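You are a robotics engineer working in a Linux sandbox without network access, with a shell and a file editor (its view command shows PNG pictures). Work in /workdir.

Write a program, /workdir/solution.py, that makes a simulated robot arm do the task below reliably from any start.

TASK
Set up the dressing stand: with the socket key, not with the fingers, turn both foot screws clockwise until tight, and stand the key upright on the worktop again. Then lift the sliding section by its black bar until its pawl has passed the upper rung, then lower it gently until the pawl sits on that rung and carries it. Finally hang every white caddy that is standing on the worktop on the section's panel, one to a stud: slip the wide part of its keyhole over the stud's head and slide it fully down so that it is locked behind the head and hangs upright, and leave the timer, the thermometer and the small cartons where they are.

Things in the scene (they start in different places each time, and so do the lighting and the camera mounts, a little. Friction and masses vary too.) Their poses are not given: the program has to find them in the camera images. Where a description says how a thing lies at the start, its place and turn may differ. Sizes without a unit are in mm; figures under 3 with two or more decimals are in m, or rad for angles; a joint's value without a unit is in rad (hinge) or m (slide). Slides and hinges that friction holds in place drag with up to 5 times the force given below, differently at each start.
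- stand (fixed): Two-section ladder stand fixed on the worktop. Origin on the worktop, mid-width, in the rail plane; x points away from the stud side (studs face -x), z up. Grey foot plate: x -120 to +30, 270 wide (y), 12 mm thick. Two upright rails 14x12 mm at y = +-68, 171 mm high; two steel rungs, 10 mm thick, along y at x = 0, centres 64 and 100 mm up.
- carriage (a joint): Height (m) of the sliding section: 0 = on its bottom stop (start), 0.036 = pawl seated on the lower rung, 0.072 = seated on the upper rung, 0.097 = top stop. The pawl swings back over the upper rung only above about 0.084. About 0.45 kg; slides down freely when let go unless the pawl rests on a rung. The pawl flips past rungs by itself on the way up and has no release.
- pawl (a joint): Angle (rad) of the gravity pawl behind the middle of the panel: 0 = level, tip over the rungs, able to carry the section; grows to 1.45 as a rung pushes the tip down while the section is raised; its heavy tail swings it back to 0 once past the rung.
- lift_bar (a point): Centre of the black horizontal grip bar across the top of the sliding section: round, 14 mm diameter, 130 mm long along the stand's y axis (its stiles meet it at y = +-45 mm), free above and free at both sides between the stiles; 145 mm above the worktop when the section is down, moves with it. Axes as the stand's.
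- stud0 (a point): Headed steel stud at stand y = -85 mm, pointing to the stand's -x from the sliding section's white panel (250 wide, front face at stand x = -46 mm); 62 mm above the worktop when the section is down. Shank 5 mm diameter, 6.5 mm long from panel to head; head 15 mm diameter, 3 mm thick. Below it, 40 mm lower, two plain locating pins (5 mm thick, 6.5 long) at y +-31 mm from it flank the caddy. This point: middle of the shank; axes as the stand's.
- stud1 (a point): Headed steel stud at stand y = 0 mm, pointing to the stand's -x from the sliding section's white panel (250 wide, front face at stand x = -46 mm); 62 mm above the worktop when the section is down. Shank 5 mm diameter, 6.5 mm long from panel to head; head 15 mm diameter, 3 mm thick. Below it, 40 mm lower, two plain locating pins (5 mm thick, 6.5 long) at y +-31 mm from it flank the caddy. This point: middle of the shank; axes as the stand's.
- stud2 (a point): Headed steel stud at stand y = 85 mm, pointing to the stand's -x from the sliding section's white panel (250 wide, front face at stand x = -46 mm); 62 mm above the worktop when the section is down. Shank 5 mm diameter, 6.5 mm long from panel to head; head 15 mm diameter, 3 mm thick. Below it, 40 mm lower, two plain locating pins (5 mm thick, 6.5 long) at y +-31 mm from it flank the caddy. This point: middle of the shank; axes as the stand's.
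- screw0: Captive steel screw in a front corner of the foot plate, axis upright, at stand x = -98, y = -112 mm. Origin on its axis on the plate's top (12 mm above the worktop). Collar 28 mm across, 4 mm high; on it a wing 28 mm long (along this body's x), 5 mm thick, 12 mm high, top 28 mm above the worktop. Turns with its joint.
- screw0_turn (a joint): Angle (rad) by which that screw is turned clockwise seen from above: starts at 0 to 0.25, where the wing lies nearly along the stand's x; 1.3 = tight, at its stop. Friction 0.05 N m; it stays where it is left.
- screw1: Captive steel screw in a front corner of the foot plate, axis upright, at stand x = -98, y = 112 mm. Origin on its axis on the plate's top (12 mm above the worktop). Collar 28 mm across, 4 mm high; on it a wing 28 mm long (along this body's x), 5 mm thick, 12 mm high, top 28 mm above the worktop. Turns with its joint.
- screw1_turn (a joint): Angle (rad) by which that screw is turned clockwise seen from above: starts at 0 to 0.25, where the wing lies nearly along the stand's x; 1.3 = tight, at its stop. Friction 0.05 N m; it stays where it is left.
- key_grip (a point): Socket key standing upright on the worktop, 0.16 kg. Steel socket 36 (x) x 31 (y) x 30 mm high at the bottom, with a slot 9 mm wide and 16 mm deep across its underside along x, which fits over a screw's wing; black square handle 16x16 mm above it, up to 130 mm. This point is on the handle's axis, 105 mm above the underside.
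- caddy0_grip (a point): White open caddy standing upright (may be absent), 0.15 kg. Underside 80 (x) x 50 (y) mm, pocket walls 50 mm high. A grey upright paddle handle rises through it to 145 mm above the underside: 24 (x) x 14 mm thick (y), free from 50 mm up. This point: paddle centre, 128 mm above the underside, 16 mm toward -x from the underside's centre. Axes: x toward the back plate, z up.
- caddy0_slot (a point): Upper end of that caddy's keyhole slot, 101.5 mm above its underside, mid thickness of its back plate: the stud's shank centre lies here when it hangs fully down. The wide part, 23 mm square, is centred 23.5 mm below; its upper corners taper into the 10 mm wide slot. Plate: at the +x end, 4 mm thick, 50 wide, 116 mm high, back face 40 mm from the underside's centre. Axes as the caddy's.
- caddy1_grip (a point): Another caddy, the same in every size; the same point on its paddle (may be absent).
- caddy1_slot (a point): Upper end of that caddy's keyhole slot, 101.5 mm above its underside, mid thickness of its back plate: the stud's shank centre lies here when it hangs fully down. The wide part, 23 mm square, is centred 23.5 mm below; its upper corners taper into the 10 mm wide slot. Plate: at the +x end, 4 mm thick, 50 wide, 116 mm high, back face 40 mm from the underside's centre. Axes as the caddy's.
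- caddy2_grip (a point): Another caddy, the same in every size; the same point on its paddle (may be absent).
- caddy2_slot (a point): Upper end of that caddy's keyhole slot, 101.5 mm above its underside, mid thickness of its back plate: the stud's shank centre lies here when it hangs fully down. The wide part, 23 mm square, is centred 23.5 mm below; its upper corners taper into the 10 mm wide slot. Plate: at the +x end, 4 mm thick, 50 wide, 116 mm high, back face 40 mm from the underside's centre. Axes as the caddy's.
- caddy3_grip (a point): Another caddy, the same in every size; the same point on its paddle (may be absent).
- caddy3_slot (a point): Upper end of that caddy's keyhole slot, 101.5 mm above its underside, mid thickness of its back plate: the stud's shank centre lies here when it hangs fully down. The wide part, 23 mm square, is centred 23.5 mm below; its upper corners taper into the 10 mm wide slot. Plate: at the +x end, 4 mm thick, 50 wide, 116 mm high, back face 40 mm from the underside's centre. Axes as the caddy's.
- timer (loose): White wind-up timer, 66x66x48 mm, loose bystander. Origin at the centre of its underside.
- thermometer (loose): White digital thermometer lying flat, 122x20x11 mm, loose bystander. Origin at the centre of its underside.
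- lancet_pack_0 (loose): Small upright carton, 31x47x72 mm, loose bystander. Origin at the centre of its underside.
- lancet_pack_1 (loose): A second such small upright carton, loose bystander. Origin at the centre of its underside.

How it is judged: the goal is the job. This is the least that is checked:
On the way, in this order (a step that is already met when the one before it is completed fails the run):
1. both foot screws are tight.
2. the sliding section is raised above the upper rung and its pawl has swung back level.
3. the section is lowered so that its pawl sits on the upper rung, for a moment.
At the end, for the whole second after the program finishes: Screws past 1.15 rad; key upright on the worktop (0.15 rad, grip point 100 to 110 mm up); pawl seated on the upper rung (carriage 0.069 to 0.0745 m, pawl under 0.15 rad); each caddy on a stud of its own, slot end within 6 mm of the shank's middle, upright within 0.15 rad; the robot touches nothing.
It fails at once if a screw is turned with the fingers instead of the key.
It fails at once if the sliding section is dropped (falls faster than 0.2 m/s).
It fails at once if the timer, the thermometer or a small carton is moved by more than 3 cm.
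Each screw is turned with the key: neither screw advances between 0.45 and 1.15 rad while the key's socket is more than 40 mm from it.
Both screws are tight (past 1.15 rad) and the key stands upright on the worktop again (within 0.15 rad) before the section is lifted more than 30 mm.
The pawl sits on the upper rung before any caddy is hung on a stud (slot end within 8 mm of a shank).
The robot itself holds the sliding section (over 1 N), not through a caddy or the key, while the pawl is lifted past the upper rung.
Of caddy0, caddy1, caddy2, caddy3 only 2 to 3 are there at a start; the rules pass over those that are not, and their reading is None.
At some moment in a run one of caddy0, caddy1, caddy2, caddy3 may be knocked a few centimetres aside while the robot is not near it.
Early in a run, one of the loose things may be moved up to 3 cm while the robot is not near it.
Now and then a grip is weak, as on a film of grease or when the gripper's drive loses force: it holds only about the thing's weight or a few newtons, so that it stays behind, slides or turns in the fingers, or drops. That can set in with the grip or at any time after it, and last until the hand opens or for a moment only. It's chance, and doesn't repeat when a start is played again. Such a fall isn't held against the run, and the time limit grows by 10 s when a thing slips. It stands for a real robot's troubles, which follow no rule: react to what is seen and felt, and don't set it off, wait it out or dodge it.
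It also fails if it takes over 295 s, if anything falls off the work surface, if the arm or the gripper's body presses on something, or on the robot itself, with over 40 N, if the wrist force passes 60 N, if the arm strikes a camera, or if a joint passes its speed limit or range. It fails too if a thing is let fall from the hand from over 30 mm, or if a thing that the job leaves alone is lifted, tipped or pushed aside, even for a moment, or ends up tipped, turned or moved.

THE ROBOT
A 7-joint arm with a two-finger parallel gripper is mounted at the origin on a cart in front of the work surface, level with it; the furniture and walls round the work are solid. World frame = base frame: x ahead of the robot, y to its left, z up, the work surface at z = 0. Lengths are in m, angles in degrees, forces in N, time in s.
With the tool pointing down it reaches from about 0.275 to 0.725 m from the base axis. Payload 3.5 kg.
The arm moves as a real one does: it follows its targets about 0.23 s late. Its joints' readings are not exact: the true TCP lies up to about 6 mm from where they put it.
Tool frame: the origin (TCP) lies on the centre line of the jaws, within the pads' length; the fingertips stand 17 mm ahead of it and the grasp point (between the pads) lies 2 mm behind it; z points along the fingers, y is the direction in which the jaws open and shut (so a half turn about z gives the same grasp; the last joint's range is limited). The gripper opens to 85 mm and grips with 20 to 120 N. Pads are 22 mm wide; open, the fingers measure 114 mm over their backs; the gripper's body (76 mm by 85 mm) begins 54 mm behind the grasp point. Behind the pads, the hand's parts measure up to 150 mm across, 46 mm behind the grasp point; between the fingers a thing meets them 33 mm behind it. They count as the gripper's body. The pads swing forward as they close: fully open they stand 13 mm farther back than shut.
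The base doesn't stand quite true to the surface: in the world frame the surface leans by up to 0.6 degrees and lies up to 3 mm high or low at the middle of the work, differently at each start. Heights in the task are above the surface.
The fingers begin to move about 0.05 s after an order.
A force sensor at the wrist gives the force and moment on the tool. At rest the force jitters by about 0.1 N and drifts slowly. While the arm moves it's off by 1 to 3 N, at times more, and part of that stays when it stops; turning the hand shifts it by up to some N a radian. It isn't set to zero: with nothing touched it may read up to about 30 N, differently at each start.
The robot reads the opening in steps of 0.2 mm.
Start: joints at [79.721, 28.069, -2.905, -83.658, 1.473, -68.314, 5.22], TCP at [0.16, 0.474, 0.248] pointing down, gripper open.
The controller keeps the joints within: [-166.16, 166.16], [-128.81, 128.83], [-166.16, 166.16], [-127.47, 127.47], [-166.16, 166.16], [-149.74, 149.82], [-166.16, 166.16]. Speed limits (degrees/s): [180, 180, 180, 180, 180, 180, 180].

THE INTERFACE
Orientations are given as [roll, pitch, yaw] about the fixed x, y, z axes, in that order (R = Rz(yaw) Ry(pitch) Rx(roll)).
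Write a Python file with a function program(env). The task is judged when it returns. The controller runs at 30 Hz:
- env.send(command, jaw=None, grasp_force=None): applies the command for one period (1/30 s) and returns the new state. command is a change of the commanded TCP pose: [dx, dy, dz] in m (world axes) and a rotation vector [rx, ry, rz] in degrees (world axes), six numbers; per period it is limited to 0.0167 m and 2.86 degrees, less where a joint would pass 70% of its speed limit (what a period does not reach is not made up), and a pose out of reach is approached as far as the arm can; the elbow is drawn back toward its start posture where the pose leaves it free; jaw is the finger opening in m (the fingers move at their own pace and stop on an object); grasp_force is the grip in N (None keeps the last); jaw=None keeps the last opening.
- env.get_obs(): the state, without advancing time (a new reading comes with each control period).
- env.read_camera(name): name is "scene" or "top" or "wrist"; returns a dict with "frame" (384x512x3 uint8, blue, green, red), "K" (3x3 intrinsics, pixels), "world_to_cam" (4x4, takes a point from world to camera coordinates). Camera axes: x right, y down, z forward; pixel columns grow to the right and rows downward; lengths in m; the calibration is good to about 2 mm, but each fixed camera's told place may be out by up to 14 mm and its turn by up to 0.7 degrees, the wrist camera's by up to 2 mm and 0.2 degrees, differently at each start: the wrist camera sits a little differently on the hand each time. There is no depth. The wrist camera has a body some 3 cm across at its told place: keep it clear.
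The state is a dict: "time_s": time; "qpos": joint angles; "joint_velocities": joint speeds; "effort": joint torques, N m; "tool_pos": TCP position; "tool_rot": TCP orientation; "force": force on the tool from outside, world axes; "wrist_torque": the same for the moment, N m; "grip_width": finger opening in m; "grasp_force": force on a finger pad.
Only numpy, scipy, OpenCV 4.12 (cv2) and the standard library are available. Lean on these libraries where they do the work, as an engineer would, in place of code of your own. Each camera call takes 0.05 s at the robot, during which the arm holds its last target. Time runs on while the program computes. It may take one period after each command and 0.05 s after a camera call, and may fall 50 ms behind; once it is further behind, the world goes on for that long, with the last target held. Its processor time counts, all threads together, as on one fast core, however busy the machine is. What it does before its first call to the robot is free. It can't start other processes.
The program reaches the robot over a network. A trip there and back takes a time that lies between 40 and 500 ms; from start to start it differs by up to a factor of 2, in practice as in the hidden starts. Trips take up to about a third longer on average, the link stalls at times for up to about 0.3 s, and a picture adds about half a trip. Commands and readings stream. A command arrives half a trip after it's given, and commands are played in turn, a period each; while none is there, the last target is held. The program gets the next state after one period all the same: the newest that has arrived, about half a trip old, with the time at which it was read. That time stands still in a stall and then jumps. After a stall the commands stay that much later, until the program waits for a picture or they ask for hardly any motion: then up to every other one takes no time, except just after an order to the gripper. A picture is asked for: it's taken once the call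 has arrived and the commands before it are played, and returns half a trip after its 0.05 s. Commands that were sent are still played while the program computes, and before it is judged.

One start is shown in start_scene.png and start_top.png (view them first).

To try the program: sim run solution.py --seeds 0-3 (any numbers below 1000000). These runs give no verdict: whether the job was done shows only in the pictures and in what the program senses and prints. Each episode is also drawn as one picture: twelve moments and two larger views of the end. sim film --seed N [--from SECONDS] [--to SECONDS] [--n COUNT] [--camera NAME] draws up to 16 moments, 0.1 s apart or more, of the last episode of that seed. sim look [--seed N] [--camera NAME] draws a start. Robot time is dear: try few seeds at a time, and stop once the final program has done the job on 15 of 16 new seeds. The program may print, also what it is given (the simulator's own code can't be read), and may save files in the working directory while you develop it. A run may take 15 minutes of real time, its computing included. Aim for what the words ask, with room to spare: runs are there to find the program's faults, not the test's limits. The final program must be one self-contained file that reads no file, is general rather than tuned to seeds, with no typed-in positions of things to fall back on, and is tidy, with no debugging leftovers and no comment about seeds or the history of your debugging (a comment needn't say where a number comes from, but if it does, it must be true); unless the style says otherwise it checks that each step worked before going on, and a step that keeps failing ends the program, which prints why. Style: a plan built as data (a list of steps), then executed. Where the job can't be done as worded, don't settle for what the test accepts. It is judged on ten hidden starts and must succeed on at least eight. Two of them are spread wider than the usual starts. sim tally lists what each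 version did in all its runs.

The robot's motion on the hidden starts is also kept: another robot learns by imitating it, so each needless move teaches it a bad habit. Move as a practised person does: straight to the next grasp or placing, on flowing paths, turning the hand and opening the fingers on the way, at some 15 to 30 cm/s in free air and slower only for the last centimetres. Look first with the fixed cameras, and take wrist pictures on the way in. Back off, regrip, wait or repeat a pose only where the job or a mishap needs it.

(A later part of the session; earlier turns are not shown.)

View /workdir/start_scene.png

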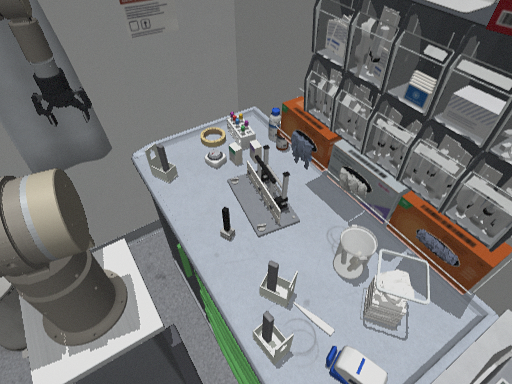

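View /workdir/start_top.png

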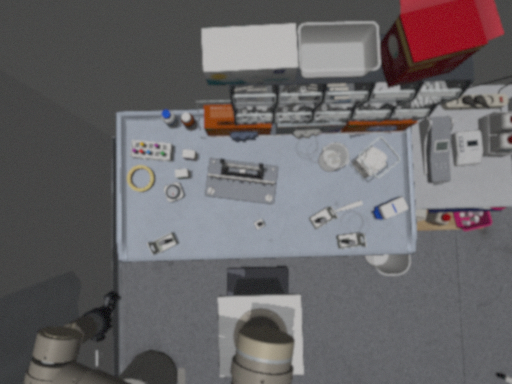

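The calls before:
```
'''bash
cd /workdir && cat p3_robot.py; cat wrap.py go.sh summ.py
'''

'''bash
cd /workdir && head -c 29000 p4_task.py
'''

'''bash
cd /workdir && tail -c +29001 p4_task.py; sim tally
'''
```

```text

# -------------------------------------------------------------------------------------- motion

PERIOD = 1 / 30
FLIP = np.diag([1.0, -1.0, -1.0, 1.0])   # the hand frame is the tool frame turned so that z is up
START = np.array([0.16, 0.474, 0.248])   # the commanded TCP at the start
FAST, TURN_RATE = 0.28, 78 * DEG
WRIST_RANGE = 163 * DEG                  # of the last joint, either way
OPENING = 0.042


class StepFailed(Exception):
    """A step did not work, but may be tried again."""


class GiveUp(Exception):
    """The job cannot go on."""


def to_matrix(q):
    """A hand pose (x, y, z, yaw, lean about world x, lean about world y) as a 4x4 matrix."""
    T = pose(q[:3], q[3])
    T[:3, :3] = Rotation.from_rotvec([q[4], q[5], 0]).as_matrix() @ T[:3, :3]
    return T


def to_vector(T, near):
    """The inverse of to_matrix, with the yaw that lies nearest to `near`."""
    lean = np.cross(UP, T[:3, 2])
    level = Rotation.from_rotvec(-lean).as_matrix() @ T[:3, :3]
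    return np.r_[T[:3, 3], near + wrap(yaw_of(level) - near), lean[:2]]


def free_yaw(position):
    """About the hand's yaw at a place when the last joint is in the middle of its range."""
    return np.arctan2(position[1], position[0]) + 6 * DEG


def shifted(q, offset):
    return q + np.r_[offset, 0, 0, 0]


class Path:
    """A sum of smooth strokes. Where strokes overlap in time, the corner between them is rounded."""

    def __init__(self, start):
        self.start, self.goal = np.array(start), np.array(start)
        self.strokes = []
        self.end = 0.0

    def to(self, goal, speed=FAST, overlap=0.0, turn_rate=TURN_RATE):
        change = goal - self.goal
        length, turn = np.linalg.norm(change[:3]), np.linalg.norm(change[3:])
        cruise = max(length / speed, turn / turn_rate)
        ramp = np.clip(max(np.sqrt(length / 0.9), np.sqrt(turn / 6)), 0.1, 0.35)
        if cruise > 2 * ramp:
            ramp = max(ramp * speed / FAST, 0.15)
        duration = max(cruise, ramp) + ramp
        begin = max(self.end - overlap, self.strokes[-1][0] if self.strokes else 0.0)
        duration = max(duration, self.end - begin)
        self.strokes.append((begin, duration, ramp, change))
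        self.goal, self.end = np.array(goal), begin + duration
        return self

    def at(self, t):
        t = np.asarray(t, float)[..., None]
        q = self.start + 0 * t
        for begin, duration, ramp, change in self.strokes:
            def travelled(since):
                u = (since / ramp).clip(0, 1)
                return ramp * (u / 2 - np.sin(np.pi * u) / (2 * np.pi)) + (since - ramp).clip(0)
            q = q + change * (travelled(t - begin) - travelled(t - begin - duration + ramp)) / (duration - ramp)
        return q


class Arm:
    """The robot: commanded hand pose, readings, gripper and wrist camera."""

    def __init__(self, env):
        self.env = env
        self.state = env.get_obs()
        self.q = np.r_[START, self.state["tool_rot"][2] * DEG, 0, 0]
        self.recent = [self.wrench()]
        self.order = {}
        self.backlog = 0         # periods by which stalls have delayed the commands
        self.holding = False
        self.calibrate_camera()

    def calibrate_camera(self):
        """Find how the wrist camera really sits, from where it sees the open fingers."""
        view = self.picture("wrist")
        hand = self.measured()
        self.told_mount = np.linalg.inv(hand) @ view.camera
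        offsets = np.vstack([grid(0.004, 0.0008) + z * MM * UP for z in range(-3, 4)])
        pads, _ = view.search(PADS, hand @ FLIP, [0], offsets, 1)
        pads, support = view.fit(PADS, pads, [0.003] * 3 + [0.0005] * 3)
        error = apply(np.linalg.inv(hand), pads[:3, 3]) if support > 0.5 else np.zeros(3)
        self.mount = pose(-error.clip(-0.003, 0.003)) @ self.told_mount
        note('mount', error * 1000, support)

    def reachable_yaw(self, yaw):
        """The nearest yaw that the last joint allows at the present place."""
        middle = self.reading()[3] + self.state["qpos"][6] * DEG
        return np.clip(yaw, middle - WRIST_RANGE, middle + WRIST_RANGE)

    def measured(self):
        T = pose(self.state["tool_pos"])
        T[:3, :3] = Rotation.from_euler("xyz", self.state["tool_rot"], degrees=True).as_matrix()
        return T @ FLIP

    def reading(self):
        return to_vector(self.measured(), self.q[3])

    def wrench(self):
        return np.r_[self.state["force"], self.state["wrist_torque"]]

    def felt(self, count=2):
        """Force and moment on the tool, averaged over the last readings."""
        return np.mean(self.recent[-count:], axis=0)

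    def step(self, q):
        turn = Rotation.from_matrix(to_matrix(q)[:3, :3] @ to_matrix(self.q)[:3, :3].T)
        change = np.r_[q[:3] - self.q[:3], turn.as_rotvec(degrees=True)]
        parts = int(max(np.linalg.norm(change[:3]) / 0.016, np.linalg.norm(change[3:]) / 2.8)) + 1
        before = self.state["time_s"]
        for _ in range(parts):
            self.state = self.env.send(list(change / parts), **self.order)
            self.order = {}
        self.q = np.array(q)
        self.backlog = min(self.backlog + (self.state["time_s"] == before), 10)
        self.recent = self.recent[-29:] + [self.wrench()]
        trace(self)

    def path(self):
        return Path(self.q)

    def follow(self, path, until=None, linger=0.0, careful=False):
        """Run along a path and linger at its end. Stops early, returning True, once until() holds.

        A careful move does not go on blind: it holds still while the link stalls, and until the
        commands that the stall held up have been played.
        """
        t = 0.0
        while t < path.end + linger:
            if careful and self.backlog > 1:
                self.backlog -= 0.5
            else:
                t += PERIOD
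            self.step(path.at(t))
            if until and until():
                return True
        return False

    def move(self, goal, speed=FAST):
        self.follow(self.path().to(goal, speed))

    def wait(self, seconds, until=None):
        return self.follow(self.path(), until, seconds)

    def lag(self):
        return np.linalg.norm(self.reading()[:3] - self.q[:3])

    def settle(self, tolerance):
        """Let the arm catch up with its target in free air."""
        if not self.wait(1.5, lambda: self.lag() < tolerance and abs(self.reading()[3] - self.q[3]) < 6 * DEG):
            self.q[:4] = self.reading()[:4]   # the target was out of reach: go on from where the arm is

    def press(self, path, direction, rest, force, linger=0.45):
        """Follow a path until something resists it in a direction, then ease off. Returns whether it did."""
        met = self.follow(path, lambda: (rest - self.felt())[:3] @ direction > force, linger, careful=True)
        if met:
            lead = (self.q[:3] - self.reading()[:3]) @ direction
            self.step(shifted(self.q, -np.clip(lead + 0.0003, 0, 0.05) * direction))
        return met

    def width(self):
        return self.state["grip_width"]

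    def set_jaw(self, opening, force=None):
        """Order the fingers to an opening; it goes out with the next command."""
        self.order = {"jaw": opening, "grasp_force": force}

    def close(self, thickness, force):
        self.set_jaw(0.0, force)
        self.follow(self.path().to(shifted(self.q, 0.001 * UP)), linger=1.5,   # the pads swing forward
                    until=lambda: self.state["grasp_force"] > 0.5 * force or self.width() < thickness - 0.006)
        self.holding = abs(self.width() - thickness) < 0.004
        note('closed', self.width(), self.state["grasp_force"])
        return self.holding

    def open(self):
        """Open the fingers, and return as soon as they have let go."""
        start = self.width()
        self.set_jaw(OPENING)
        self.holding = False
        if not self.wait(1.5, lambda: self.width() > min(start + 0.002, OPENING - 0.002)):
            raise GiveUp("the fingers do not open")

    def lost_grip(self):
        return self.holding and self.width() < 0.007

    def picture(self, name):
        view = View(self.env.read_camera(name))
        self.state, self.backlog = self.env.get_obs(), 0
        return view

    def look(self):
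        """A wrist picture with the fingers masked out, and the hand's pose when it was taken."""
        view = self.picture("wrist")
        hand = view.camera @ np.linalg.inv(self.told_mount)
        view.camera = hand @ self.mount
        half = self.width() / 2
        tip = -0.017 + 0.013 * (half / 0.0425) ** 2
        for side in (-1, 1):
            finger = [(-0.013, side * (half + 0.0003), tip), (0.013, side * (half + 0.016), tip + 0.045)]
            knuckle = [(-0.02, side * (half + 0.0015), tip + 0.04), (0.016, side * 0.07, tip + 0.06)]
            view.hide([finger, knuckle], hand)
        view.clear[358:] = 0   # the gripper's body
        return view, hand


# ---- dev wrapper
import pickle, traceback
DBG2 = []
np.set_printoptions(suppress=True, linewidth=200)
LOG = dict(trace=[], pics=[], fits=[], notes=[])
_program, _fit, _note = program, View.fit, note
def trace(arm): LOG['trace'].append((arm.q.copy(), arm.state))
def note(*a):
    LOG['notes'].append((len(LOG['trace']), a)); _note(f"[{LOG['trace'][-1][1]['time_s'] if LOG['trace'] else 0:.1f}]", *a)
def fit(self, shape, T, *a, **k):
    r = _fit(self, shape, T, *a, **k)
    name = [n for n, s in dict(key=KEY[1], caddy=CADDY[1], wing=WING, pads=PADS, s0=STAND[0][1], s36=STAND[36][1], s72=STAND[72][1]).items() if s is shape]
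    LOG['fits'].append((len(LOG['pics']) - 1, name[0] if name else '?', self.camera.copy(), T, r, np.packbits(self.clear)))
    return r
View.fit = fit
class Env:
    def __init__(s, e): s.e = e; s.send = e.send; s.get_obs = e.get_obs
    def read_camera(s, n):
        c = s.e.read_camera(n); LOG['pics'].append((n, c, len(LOG['trace']), s.e.get_obs())); return c
def program(env):
    try: _program(Env(env))
    except Exception: print(traceback.format_exc())
    k = int(abs(LOG['pics'][2][1]['world_to_cam'][0, 3]) * 1e7)
    print('LOGID', k)
    pickle.dump(LOG, open(f'/workdir/d/l_{k}.pkl', 'wb'))
cd /workdir; cat p0_head.py p1_vision.py p2_survey.py p3_robot.py p4_task.py wrap.py > devsol.py
sim run devsol.py --seeds $1 > log.txt; python3 - <<'P'
import re,os
t=open('/workdir/log.txt').read()
for blk in re.split(r'(?m)^(?=seed \d+: )',t):
    m=re.match(r'seed (\d+): ',blk);k=re.search(r'LOGID (\d+)',blk)
    if m: open(f'/workdir/d/out{m[1]}.txt','w').write(blk)
    if m and k: os.rename(f'/workdir/d/l_{k[1]}.pkl',f'/workdir/d/log{m[1]}.pkl')
P
import sys,re
import numpy as np
for s in sys.argv[1:]:
    t=open(f'/workdir/d/out{s}.txt').read().split('\n')
    print(t[0],t[1].split('limit):')[-1])
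    for l in t[2:]:
        if re.search(r'failed|Stopped|Done|Error|File|track|\] in |preclose|down|hung|touch|seated|turned|fell|lying|FAIL',l) and not re.search(r'\d s  ',l): print('  ',l.strip()[:150])
        elif '] load' in l:
            v=[np.array(x.split(),float) for x in re.findall(r'\[([^\]]*)\]',l)]
            if np.linalg.norm(v[1][:3]-v[-1][:3])>2.5 or max(v[3])<.55: print('  ',l.strip())
        elif '] stand ' in l or '] standing' in l:
            v=[np.array(x.split(),float) for x in re.findall(r'\[([^\]]*)\]',l)]
            if max(v[2])<.52: print('  ',l.strip())
```

```text

# ------------------------------------------------------------------------------------- the job

SCREWS = {"right": np.array([-0.098, -0.112, 0.012]), "left": np.array([-0.098, 0.112, 0.012])}
STUDS = {"right": -0.085, "middle": 0.0, "left": 0.085}
BAR = np.array([-0.036, 0, 0.145])
SEATED, PAST_RUNG = 0.072, 0.092      # heights of the sliding section
TIGHT, SOCKET_PLAY = 1.3, 10 * DEG    # the screw's stop, and the slot's play over the wing
SLOT = np.array([0.038, 0, 0.1015])   # the slot's end in the caddy's frame
KEYHOLE_DROP = 0.0235                 # from the wide part of the keyhole to the slot's end
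STAND_OFF = 0.019                     # gap to the panel at which a caddy is lined up
LIGHT_GRIP, FIRM_GRIP = 28, 60        # N; in a light grip a jammed thing slides before forces grow
CREEP = 0.005                         # m/s into an expected contact
UPRIGHT = [0.01, 0.01, 0.004, 0.004, 0.004, 0.1]   # how far a standing thing may stray in a fit
TRIES = 4


def note(*a):
    print('   ', *[np.round(np.array(x, float), 3) if not isinstance(x, str) else x for x in a])


def trace(arm):
    pass


def sh(T):
    return np.r_[T[:3, 3] * 1000, Rotation.from_matrix(T[:3, :3]).as_euler('xyz', degrees=True)].round(1)


class Thing:
    """Something that the hand carries, and where it was last known to stand."""

    def __init__(self, T):
        self.T = T
        self.dropped = False

    @property
    def place(self):
        return self.T[:3, 3]

    @property
    def outline(self):
        return self.T, *self.half


class Key(Thing):
    name, shapes = "key", KEY
    half, height, thickness = (0.02, 0.02), 0.13, 0.016
    grip = 0.103 * UP        # where the TCP goes
    look_from = 0.19         # TCP height
    opening = 0.085
    carry_height = 0.04      # of the underside, to clear the screws


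class Caddy(Thing):
    name, shapes = "caddy", CADDY
    half, height, thickness = (0.04, 0.025), 0.145, 0.014
    grip = PADDLE + 0.12 * UP
    look_from = 0.205
    opening = OPENING
    carry_height = 0.08      # of the underside, to clear the timer and the cartons


class Job:
    """What is known of the scene, and the steps that change it."""

    def __init__(self, env):
        self.arm = Arm(env)
        self.section = 0          # height of the sliding section, mm
        self.wings = dict.fromkeys(SCREWS, 0.125)
        self.tight = set()        # names of the screws that are tight
        self.hung = []            # names of the studs in use
        self.in_hand = None       # pose of the carried thing in the hand frame
        self.survey()

    # ---- looking with the fixed cameras

    def survey(self):
        """Find the stand, the key and the caddies."""
        scene, top = (self.arm.picture(name) for name in ("scene", "top"))
        in_top, in_scene, score = find_stand(top, scene)
        if score < 0.25:
            raise GiveUp("the stand was not found")
        self.stand = pose((in_top[:3, 3] + in_scene[:3, 3]) / 2, yaw_of(in_top))
        self.stand_looks = 0   # how often the wrist camera has measured it
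        for view, T in ((scene, in_scene), (top, in_top)):
            view.camera = pose(self.stand[:3, 3] - T[:3, 3]) @ view.camera
        self.first_views = {"scene": scene, "top": top}
        caddies, keys = find_things((scene, top), self.stand)
        if not keys:
            raise GiveUp("the key was not found")
        self.key = Key(keys[0])
        self.caddies = sorted(map(Caddy, caddies), key=lambda c: distance(c.place, self.in_front()))
        note('survey', sh(self.stand), sh(self.key.T), *[sh(c.T) for c in self.caddies])

    def in_front(self, y=0.0):
        """The place before the panel where a caddy is lined up."""
        return apply(self.stand, [-0.102 - STAND_OFF, y, 0])

    def fixed_view(self, name):
        view = self.arm.picture(name)
        view.camera = self.first_views[name].camera
        return view

    def track_caddies(self):
        """See from above whether a caddy has been knocked aside."""
        if not self.caddies:
            return
        top, shape = self.fixed_view("top"), CADDY[COARSE]
        for caddy in self.caddies:
            _, here = top.search(shape, caddy.T, [0], grid(0.016, 0.004), 1)
            if here < 0.38:
                T, there = top.search(shape, caddy.T, np.arange(-36, 37, 12) * DEG, grid(0.09, 0.005), 1)
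                taken = any(distance(T[:3, 3], c.place) < 0.05 for c in self.caddies if c is not caddy)
                note('track', here, there, sh(caddy.T), sh(T), taken)
                if there > max(0.38, here + 0.1) and not taken:
                    caddy.T = T

    # ---- looking with the wrist camera

    def fit_stand(self, view, section):
        """The stand's pose in a picture, if its section is at this height, and the share of edges found."""
        coarse, fine = STAND[section]
        if view.usable(view.edges(coarse, self.stand)[1]).sum() < 20:
            return self.stand, 0.0
        if self.stand_looks == 0:
            T, _ = view.search(coarse, self.stand, np.arange(-3, 3.1, 1.5) * DEG, grid(0.03, 0.003), 2)
            heights, spread = (-0.005, 0, 0.005), [0.01, 0.01, 0.004, 0.008, 0.008, 0.03]
        elif self.stand_looks == 1:
            T, heights, spread = self.stand, (-0.003, 0, 0.003), [0.01, 0.01, 0.002, 0.004, 0.004, 0.02]
        else:
            T, heights, spread = self.stand, (0,), [0.005, 0.005, 0.0008, 0.002, 0.002, 0.01]
        starts = [T] + [view.search(coarse, T, [0], grid(0.007, 0.001) + z * UP, 1)[0] for z in heights]
        fits = [view.fit(fine, start, spread, expected=T) for start in starts]
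        note('stand', sh(max(fits, key=lambda fit: fit[1])[0]), [f[1] for f in fits], [f[0][2, 3] * 1000 for f in fits])
        return max(fits, key=lambda fit: fit[1])

    def update_stand(self, view, sections=None):
        """Measure the stand anew, and if need be the height of its section. Returns whether that worked."""
        T, support, section = max(((*self.fit_stand(view, h), h) for h in sections or [self.section]),
                                  key=lambda fit: fit[1])
        if support < 0.45:
            return False
        if self.stand_looks == 0:   # the fixed cameras are out by about as much everywhere
            correction = pose(T[:3, 3] - self.stand[:3, 3])
            for thing in self.caddies + ([] if self.arm.holding else [self.key]):
                thing.T = correction @ thing.T
            for fixed in self.first_views.values():
                fixed.camera = correction @ fixed.camera
        self.stand, self.section = T, section
        self.stand_looks += 1
        return True

    def wing_angle(self, view, screw):
        """How far a screw is turned, or None if that cannot be seen."""
        angles = np.arange(-0.08, 1.42, 0.04)
        base = self.stand @ pose(SCREWS[screw])
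        scores = np.array([view.scores(WING, base @ pose(yaw=-a), grid(0.001, 0.0005), 0).max() for a in angles])
        T, support = view.fit(WING, base @ pose(yaw=-angles[scores.argmax()]), [0.0006] * 3 + [0.001, 0.001, 0.1],
                              widths=(1.2, 0.8, 0.6))
        note('wing', screw, angles[scores.argmax()], scores.max(), scores[np.abs(angles-angles[scores.argmax()])>.3].max(), sh(np.linalg.inv(base) @ T), support)
        return -yaw_of(np.linalg.inv(base) @ T) if scores.max() > 0.15 else None

    def section_height(self, view, heights):
        """Which of some heights (m) the sliding section is at."""
        scores = view.scores(SECTION, self.stand, np.outer(heights, self.stand[:3, 2]), 1)
        note('section', heights[scores.argmax()], scores.max(), np.median(scores))
        return heights[scores.argmax()]

    def find_standing(self, view, thing):
        """Look for an upright thing near its last place. Returns its pose and how clear the match is."""
        coarse, fine = thing.shapes
        square = isinstance(thing, Key)
        near = (0.035, np.arange(0, 90, 10)) if square else (0.035, np.arange(-24, 25, 8))
        wide = (0.1, np.arange(0, 90 if square else 360, 10))
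        found = []
        for reach, turns in (near, wide):
            T, _ = view.search(coarse, thing.T, turns * DEG, grid(reach, 0.004), 2.5)
            T, _ = view.search(coarse, T, np.arange(-6, 7, 3) * DEG, grid(0.005, 0.00125), 1)
            fits = [view.fit(fine, T @ pose(yaw=turn), UPRIGHT)[0] for turn in (0, np.pi / 2)[:1 + square]]
            note('standing', sh(fits[0]), [view.score(fine, T) for T in fits], 'guess', sh(thing.T))
            found += [(T, view.score(fine, T)) for T in fits
                      if all(distance(T[:3, 3], c.place) > 0.04 for c in self.caddies if c is not thing)]
            if found and max(score for _, score in found) > (0.38 if square else 0.48):
                break
        return max(found, key=lambda f: f[1], default=(thing.T, 0.0))

    def measure_load(self, view, hand, thing):
        """Measure how a thing sits in the fingers. Returns how far it has slipped (inf if unseen)."""
        coarse, fine = thing.shapes
        along_pads, along_jaws = np.abs(self.in_hand[:2, :3])   # in the thing's own axes
        spread = np.r_[0.003 * along_pads + 0.001 * along_jaws + 0.002 * UP, 0.004 + 0.012 * along_jaws]

        def slides(reach, step):
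            xs, zs = np.arange(-reach, reach + 0.1, step), np.arange(-36, 9, 1.5 * step)
            return np.array([(x, 0, z) for x in xs for z in zs]) * MM @ hand[:3, :3].T

        def swung(angle):
            return hand @ to_matrix([0, 0, 0, 0, 0, angle]) @ self.in_hand

        starts = [swung(0), view.search(fine, swung(0), [0], slides(6, 0.75), 1)[0]]
        fits = [view.fit(fine, T, spread) for T in starts]
        if max(support for _, support in fits) < 0.8:
            found = [view.search(coarse, swung(angle), [0], slides(9, 1.5), 1) for angle in np.arange(-24, 25, 2) * DEG]
            fits += [view.fit(fine, T, 2 * spread) for T, _ in sorted(found, key=lambda f: -f[1])[:2]]
        scores = [view.score(fine, T) for T, _ in fits]
        scores[0] += 0.015
        T, support = fits[np.argmax(scores)]
        found = np.linalg.inv(hand) @ T
        note('load', sh(found), scores, [f[1] for f in fits], 'was', sh(self.in_hand))
        if support < 0.4:
            return np.inf
        slip = np.linalg.norm(found[:3, 3] - self.in_hand[:3, 3])
        self.in_hand = found
        return slip

    # ---- moving

    def obstacles(self, carried=None):
        """What stands in the way: outline, height, and the margin to keep."""
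        things = [(c.outline, c.height, 0.035) for c in self.caddies if c is not carried]
        things.append(((self.stand @ pose((-0.008, 0, 0)), 0.038, 0.125), max(0.171, 0.152 + self.section * MM), 0.012))
        things += [((self.hanging(stud), *Caddy.half), 0.178, 0.012) for stud in self.hung]
        if carried is not self.key:
            things.append((self.key.outline, self.key.height, 0.015))
        return things

    def hanging(self, stud):
        """The pose of a caddy that hangs on a stud."""
        return self.stand @ pose((-0.086, STUDS[stud], 0.062 + SEATED - 0.1015))

    def hand_for(self, T, near=None):
        """The hand pose that puts the carried thing at T."""
        return to_vector(T @ np.linalg.inv(self.in_hand), self.arm.q[3] if near is None else near)

    def travel(self, goal):
        """Move the empty hand to a pose: up out of the work, across, and down to it."""
        start = self.arm.q
        line = np.linspace(start[:3], goal[:3], 20)
        level = max([goal[2], 0.19] + [top + 0.04 for outline, top, _ in self.obstacles()
                                       if gap(line, outline).min() < 0.048])
        path = self.arm.path()
        if start[2] < level - 0.005:
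            path.to(np.r_[start[:2], level, start[3:]])
        path.to(np.r_[goal[:2], level, goal[3:]], overlap=0.28).to(goal, overlap=0.5)
        self.arm.follow(path)

    def carry(self, thing, goal):
        """Carry a thing to a hand pose on the quickest clear path."""
        arm = self.arm
        start, drop = arm.q, self.stand[2, 3] - self.in_hand[2, 3]
        outward = -self.stand[:3, 0] * [1, 1, 0]
        paths = []
        for height, swing in itertools.product((thing.carry_height, 0.145, 0.16, 0.195), (0, 0.05, 0.1, 0.16)):
            level = max(height + drop, start[2], goal[2])
            path = arm.path().to(np.r_[start[:2], level, start[3:]])
            above = np.r_[goal[:2], level, goal[3:]]
            if swing:
                path.to(shifted(0.3 * path.goal + 0.7 * above, swing * outward), overlap=0.3)
            path.to(above, overlap=0.35 if swing else 0.3).to(goal, overlap=0.35)
            paths.append((path.end + 4 * height, path))
        corners = [(x * thing.half[0], y * thing.half[1], 0) for x in (-1, -0.5, 0, 0.5, 1) for y in (-1, 0, 1)]
        x, y, _ = apply(self.in_hand, corners).T
        obstacles = self.obstacles(thing)

        def is_clear(path):
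            q = path.at(np.linspace(0, path.end, 50))
            c, s = np.cos(q[:, 3:4]), np.sin(q[:, 3:4])
            points = np.stack([q[:, :1] + c * x - s * y, q[:, 1:2] + s * x + c * y, 0 * c * x], axis=2)
            for outline, top, margin in obstacles:
                room = gap(points, outline).min(1)
                needed = min(margin, room[0] - 0.004, room[-1] - 0.004)
                if ((room < needed) & (q[:, 2] - drop < top + 0.01)).any():
                    return False
            return np.hypot(q[:, 0], q[:, 1]).min() > 0.29

        path = next((path for _, path in sorted(paths, key=lambda p: p[0]) if is_clear(path)), None)
        if path is None:
            raise GiveUp(f"there is no clear way to carry the {thing.name}")
        note('carry', [p for _, p in paths].index(path), path.end)
        arm.follow(path, until=arm.lost_grip)
        self.check_held(thing)

    def check_held(self, thing):
        if self.arm.lost_grip():
            self.give_up_for_lost(thing)

    def give_up_for_lost(self, thing):
        """Note that a thing has fallen below the hand, and fail the step."""
        T = self.arm.measured() @ self.in_hand
        thing.T, thing.dropped = pose(np.r_[T[:2, 3], self.stand[2, 3]], yaw_of(T)), True
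        self.arm.open()
        raise StepFailed(f"the {thing.name} fell out of the hand")

    def free_spot(self, thing, near):
        """A clear place on the worktop for a thing, close to `near` and out of the caddies' way."""
        others = [c for c in self.caddies if c is not thing]
        lanes = [np.linspace(c.place, self.in_front(STUDS[stud]), 12)
                 for c, stud in zip(others, choose_studs(self.stand, others, self.hung))]
        top = self.first_views["top"]
        busy = np.linalg.norm(top.field(0)[..., 2:], axis=2) > 0.25
        radius = np.hypot(*thing.half)
        old = thing.home
        around = grid(radius + 0.035, 0.005)

        def cost(spot):
            if spot is not old:
                plate = (self.stand @ pose((-0.048, 0, 0)), 0.078, 0.135)
                if spot[0] < 0.33 + radius or gap(spot, plate) < radius + 0.015:
                    return np.inf
                if any(gap(spot, outline) < radius + 2 * margin for outline, _, margin in self.obstacles(thing)):
                    return np.inf
                points = spot + around
                for vacated in (old, self.key.home):
                    points = points[np.linalg.norm((points - vacated)[:, :2], axis=1) > 0.045]
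                u, v = top.pixels(points).round().astype(int).T
                if busy[v, u].sum() > 3:
                    return np.inf
            blocked = sum(np.linalg.norm((lane - spot)[:, :2], axis=1).min() < radius + 0.075 for lane in lanes)
            return distance(spot, near) + distance(spot, self.in_front()) + 0.3 * blocked

        before_stand = apply(self.stand, grid(0.15, 0.03) + [-0.22, 0, 0])
        return min([old, *before_stand], key=cost)

    # ---- taking and putting down

    def take(self, thing):
        """Go to a standing thing, look at it, grip it, lift it a little and see that it came along."""
        arm = self.arm
        place = apply(thing.T, thing.grip)
        roomy = all(gap(place, outline) > 0.085 for outline, _, _ in self.obstacles(thing))
        arm.set_jaw(thing.opening if roomy else OPENING)
        if thing is self.key:   # its handle is square, so any quarter turn will do
            middle = yaw_of(self.stand) + 45 * DEG
            yaw = middle + wrap(yaw_of(thing.T) - middle, np.pi / 2)
        else:
            middle = free_yaw(place)
            yaw = middle + np.clip(wrap(yaw_of(thing.T) - middle), -155 * DEG, 155 * DEG)
        self.travel(np.r_[place[:2], thing.look_from + max(thing.place[2], 0), yaw, 0, 0])
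        view, _ = arm.look()
        if self.stand_looks == 0:
            self.update_stand(view)
        T, score = self.find_standing(view, thing)
        if score < 0.28:
            raise StepFailed(f"no {thing.name} stands where it was expected")
        thing.T, thing.home, thing.dropped = T, T[:3, 3], False

        yaw = arm.q[3] + wrap(yaw_of(T) - arm.q[3], np.pi / 2 if thing is self.key else 2 * np.pi)
        if abs(arm.reachable_yaw(yaw) - yaw) > 25 * DEG:
            yaw -= np.sign(yaw - arm.q[3]) * 2 * np.pi
        self.in_hand = pose(yaw=yaw_of(T) - yaw) @ pose(-thing.grip)
        goal = np.r_[apply(T, thing.grip), arm.reachable_yaw(yaw), 0, 0]   # the jaws turn it the rest
        arm.follow(arm.path().to(np.r_[goal[:2], arm.q[2], goal[3:]]).to(goal, 0.18, overlap=0.4))
        view, _ = arm.look()
        T, support = view.fit(thing.shapes[FINE], T, UPRIGHT)
        note('preclose', sh(T), support, (T[:3, 3] - thing.place) * 1000, arm.lag())
        if support < 0.4 or distance(T[:3, 3], thing.place) > 0.004:
            thing.T, _ = self.find_standing(view, thing)
            if distance(apply(thing.T, thing.grip), goal) > 0.004:
                raise StepFailed(f"the {thing.name} has moved")
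        arm.settle(0.006)
        if not arm.close(thing.thickness, LIGHT_GRIP):
            arm.open()
            raise StepFailed(f"the fingers missed the {thing.name}")
        self.lift_out(thing, shifted(arm.q, 0.028 * UP))

    def lift_out(self, thing, goal):
        """Lift a thing straight off its support and see that it came along. If not, let it stand again."""
        arm = self.arm
        before = to_matrix(arm.q) @ self.in_hand
        arm.move(goal)
        arm.wait(0.3, lambda: arm.measured()[2, 3] > goal[2] - 0.024)
        view, hand = arm.look()
        slip = self.measure_load(view, hand, thing)
        if slip > 0.007 or arm.lost_grip():
            thing.T = pose(before[:3, 3], yaw_of(before))
            if np.isfinite(slip) and not arm.lost_grip():
                self.lower_onto(thing.T)
            arm.open()
            raise StepFailed(f"the {thing.name} slipped in the fingers")
        return view, hand

    def lower_onto(self, T):
        """Lower the carried thing from above T until it is borne."""
        arm = self.arm
        path = arm.path().to(self.hand_for(pose(0.0015 * UP) @ T), 0.05)
        path.to(shifted(path.goal, -0.005 * UP), CREEP, overlap=0.1)
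        met = arm.press(path, -UP, arm.felt(3), 2.5)
        note('touch', met, sh(arm.measured() @ self.in_hand), sh(T))

    def put_down(self, thing):
        """Stand the carried thing on a clear part of the worktop and let go."""
        arm = self.arm
        yaw = yaw_of(to_matrix(arm.q) @ self.in_hand)
        spot = self.free_spot(thing, arm.q)
        if spot is thing.home and thing is not self.key:
            yaw = yaw_of(thing.T)
        T = pose(spot)
        T[:3, :3] = self.stand[:3, :3] @ pose(yaw=yaw - yaw_of(self.stand))[:3, :3]
        note('spot', sh(T), apply(np.linalg.inv(self.stand), spot))
        self.carry(thing, self.hand_for(pose(0.012 * UP) @ T, free_yaw(spot)))
        self.lower_onto(T)
        self.check_held(thing)
        thing.T = T
        arm.open()

    def line_up(self, thing, goal):
        """Carry a thing to goal(), and there measure both it and the stand. Returns the picture."""
        arm = self.arm
        for _ in range(2):
            self.carry(thing, goal())
            arm.settle(0.005)
            view, hand = arm.look()
            self.check_held(thing)
            slip = self.measure_load(view, hand, thing)
            if slip < 0.004:
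                view.hide(thing.shapes[FINE].solids, hand @ self.in_hand)
                if not self.update_stand(view):
                    raise StepFailed("the stand is not where it was expected")
                return view
            if np.linalg.norm(self.in_hand[:3, 3] + self.in_hand[:3, :3] @ thing.grip) > 0.012:
                break
        self.put_down(thing)
        raise StepFailed(f"the {thing.name} slipped in the fingers")

    # ---- the steps

    def take_key(self):
        self.take(self.key)

    def tighten(self, screw):
        arm, key = self.arm, self.key
        if not arm.holding:
            self.take(key)
        if screw in self.tight:
            return
        slot_along_pads = abs(self.in_hand[0, 0]) > 0.7

        def socket(height, angle):
            """The hand pose with the socket `height` above the worktop, over a wing at `angle`."""
            T = self.stand @ pose(np.r_[SCREWS[screw][:2], height], -angle)
            wanted = yaw_of(T) + (0 if slot_along_pads else np.pi / 2)
            choices = [self.hand_for(T @ pose(yaw=half_turn), wanted) for half_turn in (0, np.pi)]
            return min(choices, key=lambda q: abs(q[3] - wanted))

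        def beside():
            """Short of the screw, so that the camera sees its wing past the socket."""
            q = socket(key.carry_height, self.wings[screw])
            return shifted(q, -0.024 * to_matrix(q)[:3, 0])

        angle = self.wing_angle(self.line_up(key, beside), screw)
        if angle is not None and angle > TIGHT - 0.05:
            self.tight.add(screw)
            return
        angle = self.wings[screw] = self.wings[screw] if angle is None else angle

        depth = 0.02
        path = arm.path().to(socket(0.0315, angle)).to(socket(0.0255, angle), 0.011, overlap=0.05)
        if arm.press(path.to(socket(depth, angle), 0.025, overlap=0.15), -UP, arm.felt(4), 5, linger=0.2):
            depth = arm.reading()[2] - socket(0, angle)[2] + 0.002
            note('in socket', depth)
            if depth > 0.026:
                arm.move(socket(key.carry_height, angle))
                raise StepFailed("the socket did not go over the wing")

        stopped, reached = self.turn_to_stop(lambda a: socket(depth, a), angle)
        self.wings[screw] = np.clip(reached - SOCKET_PLAY, angle, TIGHT)
        slack = reached - SOCKET_PLAY / 2
        arm.move(socket(depth, slack))
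        if abs(arm.width() - key.thickness) > 0.003:
            key.T = self.stand @ pose(SCREWS[screw] + 0.004 * UP, -self.wings[screw])
            arm.open()
            raise StepFailed("the key turned in the fingers")
        if stopped and abs(reached - TIGHT - SOCKET_PLAY) < 0.07:
            self.tight.add(screw)
        self.lift_out(key, socket(0.045, slack))
        if screw not in self.tight:
            raise StepFailed("the screw's stop was not felt")

    def turn_to_stop(self, socket, angle):
        """Turn the key clockwise until the screw stops it. Returns whether it did, and the key's angle."""
        arm = self.arm
        zero, history = socket(0)[3], []

        def at_stop():
            turned, torque = zero - arm.reading()[3], arm.felt()[5]
            history.append((turned, torque))
            rise = torque - min(t for a, t in history if a > turned - 5 * DEG)   # the sensor drifts as the hand turns
            pried = arm.width() - self.key.thickness
            return (rise > 0.17 or pried > 0.0003) if turned > TIGHT + 0.05 else (rise > 0.8 or pried > 0.003)

        arm.set_jaw(0.0, FIRM_GRIP)
        path = arm.path().to(socket(max(angle, TIGHT + 0.08)), turn_rate=65 * DEG)
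        path.to(socket(TIGHT + SOCKET_PLAY + 6 * DEG), turn_rate=14 * DEG, overlap=0.25)
        stopped = arm.follow(path, at_stop, linger=0.4, careful=True)
        note('turned', stopped, history[-1][0], np.array(history)[-12::2, 1] - history[0][1], arm.width())
        return stopped, history[-1][0]

    def stand_key(self):
        if not self.arm.holding:
            self.take(self.key)
        self.put_down(self.key)

    def raise_section(self):
        arm = self.arm
        arm.set_jaw(OPENING)
        across = np.pi / 2 * (1 if arm.q[3] > yaw_of(self.stand) else -1)

        def bar(height):
            return to_vector(self.stand @ pose(BAR + (height - 0.005) * UP, across), yaw_of(self.stand) + across)

        self.travel(bar(self.section * MM + 0.068))
        arm.settle(0.006)
        view, _ = arm.look()
        if not self.update_stand(view, list(STAND) if self.section else None):
            raise StepFailed("the stand is not where it was expected")
        if self.section == round(SEATED / MM):
            return
        for screw in SCREWS:
            self.wing_angle(view, screw)
        arm.move(bar(self.section * MM - 0.001), 0.18)
        arm.settle(0.005)
        free = arm.felt(2)
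        if not arm.close(0.014, 35):
            arm.open()
            raise StepFailed("the fingers missed the bar")

        slid = 0.0   # how far the bar has slid down in the fingers
        for speed in (0.11, 0.012):
            jammed = arm.press(arm.path().to(bar(PAST_RUNG + slid), speed), UP, free, 18, linger=0)
            arm.settle(0.004)
            view, hand = arm.look()
            self.section = round(SEATED / MM)
            if arm.lost_grip():
                arm.open()
                raise StepFailed("the bar slid out of the fingers")
            lifted = hand[2, 3] - bar(0)[2]
            height = self.section_height(view, np.arange(lifted - 0.03, lifted + 0.006, MM))
            note('bar top', jammed, lifted, arm.felt(3) - free)
            slid = lifted - height if lifted - height > 0.003 else 0.0
            if PAST_RUNG - slid > 0.087 or height > 0.087 or slid > 0.012:
                break

        for rung in (SEATED, 0.036, 0.0):
            if rung > height:
                continue
            path = arm.path().to(bar(rung + slid + 0.002), 0.05).to(bar(rung + slid - 0.006), CREEP, overlap=0.1)
            borne = arm.press(path, -UP, free, 1.5)
            note('seated', borne, arm.reading()[2] - bar(0)[2], arm.felt() - free)
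            if borne or arm.lost_grip():
                break
        else:
            raise GiveUp("nothing was felt to bear the sliding section")
        clean = not slid and abs(arm.reading()[2] - bar(SEATED)[2]) < 0.003
        arm.open()
        if not clean:
            raise StepFailed("the pawl was not felt to sit on the upper rung")
        self.track_caddies()

    def take_caddy(self):
        self.take(self.caddies[0])

    def hang(self, stud):
        arm, caddy = self.arm, self.caddies[0]
        if not arm.holding:
            self.take(caddy)

        def at_stud(clearance, raised):
            """The hand pose with the caddy `clearance` off the panel and `raised` above where it hangs."""
            return self.hand_for(self.hanging(stud) @ pose((-clearance, 0, raised)), yaw_of(self.stand))

        self.line_up(caddy, lambda: at_stud(STAND_OFF, KEYHOLE_DROP))
        rest, inward = arm.felt(3), self.stand[:3, 0]
        for clearance in (0.0007, -0.0007):
            path = arm.path().to(at_stud(0.012, KEYHOLE_DROP), 0.05)
            path.to(at_stud(clearance, KEYHOLE_DROP), 0.022, overlap=0.15)
            if arm.press(path, inward, rest, 4, linger=0.15):
                note('in', arm.felt() - rest, (arm.reading() - at_stud(0, KEYHOLE_DROP))[:3] * 1000)
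                if (at_stud(0, KEYHOLE_DROP) - arm.reading())[:3] @ inward > 0.003:
                    break
                clearance = (at_stud(0, KEYHOLE_DROP) - arm.q)[:3] @ inward
            path = arm.path().to(at_stud(clearance, 0.001), 0.03).to(at_stud(clearance, -0.005), 2 * CREEP, overlap=0.15)
            borne = arm.press(path, -UP, rest, 3)
            short = arm.reading()[2] - at_stud(0, 0)[2]
            note('down', borne, arm.felt() - rest, (arm.reading() - at_stud(0, 0))[:3] * 1000)
            if (borne and -0.004 < short < 0.003) or arm.lost_grip() or self.is_hanging(stud):
                arm.open()
                if not self.is_hanging(stud):
                    self.give_up_for_lost(caddy)
                self.caddies.remove(caddy)
                self.hung.append(stud)
                self.track_caddies()
                return
            arm.move(at_stud(clearance, KEYHOLE_DROP), 0.05)
        arm.move(at_stud(STAND_OFF, KEYHOLE_DROP), 0.05)
        raise StepFailed("the keyhole did not go over the stud")

    def
```

```text
 is_hanging(self, stud):
        """See whether a caddy hangs fully down on a stud below the camera."""
        view, _ = self.arm.look()
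        bar, panel = [(-44, -66, 138), (-28, 66, 152)], [(-46, -125, 14), (-40, 125, 82)]
        view.hide(np.array([bar, panel]) * MM + SEATED * UP, self.stand)
        offsets = np.array(list(itertools.product(range(-4, 2), range(-3, 4), range(-36, 27, 2)))) * MM
        slot = self.hanging(stud) @ pose(SLOT)
        scores = np.max([view.scores(CADDY[COARSE], slot @ to_matrix([0, 0, 0, 0, 0, -sag]) @ pose(-SLOT),
                                     offsets @ self.stand[:3, :3].T, 1) for sag in np.arange(4) * 1.5 * DEG], axis=0)
        note('hung', offsets[scores.argmax()] * 1000, scores.max())
        return scores.max() > 0.2 and -0.011 < offsets[scores.argmax(), 2] < 0.007

    def withdraw(self):
        """Lift the hand clear of everything."""
        self.arm.move(shifted(self.arm.q, 0.07 * UP))
        self.arm.settle(0.004)

    def look_for_more(self):
        """Make sure that no caddy was overlooked. Returns the steps for any that was."""
        if len(self.hung) == len(STUDS):
            return []
        caddies, _ = find_things((self.fixed_view("scene"), self.fixed_view("top")), self.stand)
        note('more', *[sh(T) for T in caddies], [d[1] for d in DBG[-20:]])
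        self.caddies = [Caddy(T) for T in caddies
                        if all(gap(T[:3, 3], outline) > 0.02 for outline, _, _ in self.obstacles())]
        del self.caddies[len(STUDS) - len(self.hung):]
        return hanging_steps(self) if self.caddies else []


def choose_studs(stand, caddies, taken):
    """A stud for each caddy, in order, so that none has to be carried past one that hangs."""
    free, chosen = [stud for stud in STUDS if stud not in taken], []
    on_left = [apply(np.linalg.inv(stand), caddy.place)[1] > 0 for caddy in caddies]
    for i, left in enumerate(on_left):
        from_its_side = free[::-1] if left else free
        chosen.append(from_its_side[on_left[i + 1:].count(left)])
        free.remove(chosen[-1])
    return chosen


def hanging_steps(job):
    steps = []
    for stud in choose_studs(job.stand, job.caddies, job.hung):
        steps += [("take a caddy", job.take_caddy, ()), (f"hang it on the {stud} stud", job.hang, (stud,))]
    return steps + [("withdraw", job.withdraw, ()), ("look for caddies left standing", job.look_for_more, ())]


def make_plan(job):
    """The job as a list of steps: (what it is called, what does it, its arguments)."""
    screws = sorted(SCREWS, key=lambda screw: distance(apply(job.stand, SCREWS[screw]), job.key.place))
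    return [
        ("take the key", job.take_key, ()),
        *((f"tighten the {screw} screw", job.tighten, (screw,)) for screw in screws),
        ("stand the key on the worktop", job.stand_key, ()),
        ("seat the section on the upper rung", job.raise_section, ()),
        *hanging_steps(job),
    ]


def execute(plan, env):
    """Do the steps in turn. A step that fails is tried again; one may return further steps."""
    while plan:
        name, action, arguments = plan.pop(0)
        for _ in range(TRIES):
            print(f"{env.get_obs()['time_s']:6.1f} s  {name}")
            try:
                plan = (action(*arguments) or []) + plan
                break
            except StepFailed as failure:
                print(f"          failed: {failure}")
        else:
            raise GiveUp(f"could not {name} in {TRIES} tries")


def program(env):
    try:
        execute(make_plan(Job(env)), env)
        print("Done.")
    except GiveUp as reason:
        print(f"Stopped: {reason}.")
version 1, probe.py: 1 runs, on seeds 0; peak wrist force 0 N, highest fall 0 mm, largest shift of a thing to be left alone 0 mm
version 2, probe.py: 16 runs, on seeds 0-15; peak wrist force 0 N, highest fall 0 mm, largest shift of a thing to be left alone 0 mm
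version 3, explore.py: 1 runs, on seeds 0; peak wrist force 2 N, highest fall 0 mm, largest shift of a thing to be left alone 0 mm
version 4, devsol.py: 1 runs, on seeds 0; peak wrist force 21 N, highest fall 0 mm, largest shift of a thing to be left alone 0 mm
version 5, devsol.py: 1 runs, on seeds 0; peak wrist force 30 N, highest fall 0 mm, largest shift of a thing to be left alone 0 mm
version 6, devsol.py: 3 runs, on seeds 1-3; peak wrist force 57 N, highest fall 10 mm, largest shift of a thing to be left alone 0 mm
version 7, devsol.py: 6 runs, on seeds 4-9; peak wrist force 62 N, highest fall 2 mm, largest shift of a thing to be left alone 4 mm
version 8, devsol.py: 6 runs, on seeds 4-6,10-12; peak wrist force 24 N, highest fall 0 mm, largest shift of a thing to be left alone 4 mm
The program as it stands hasn't run.
```

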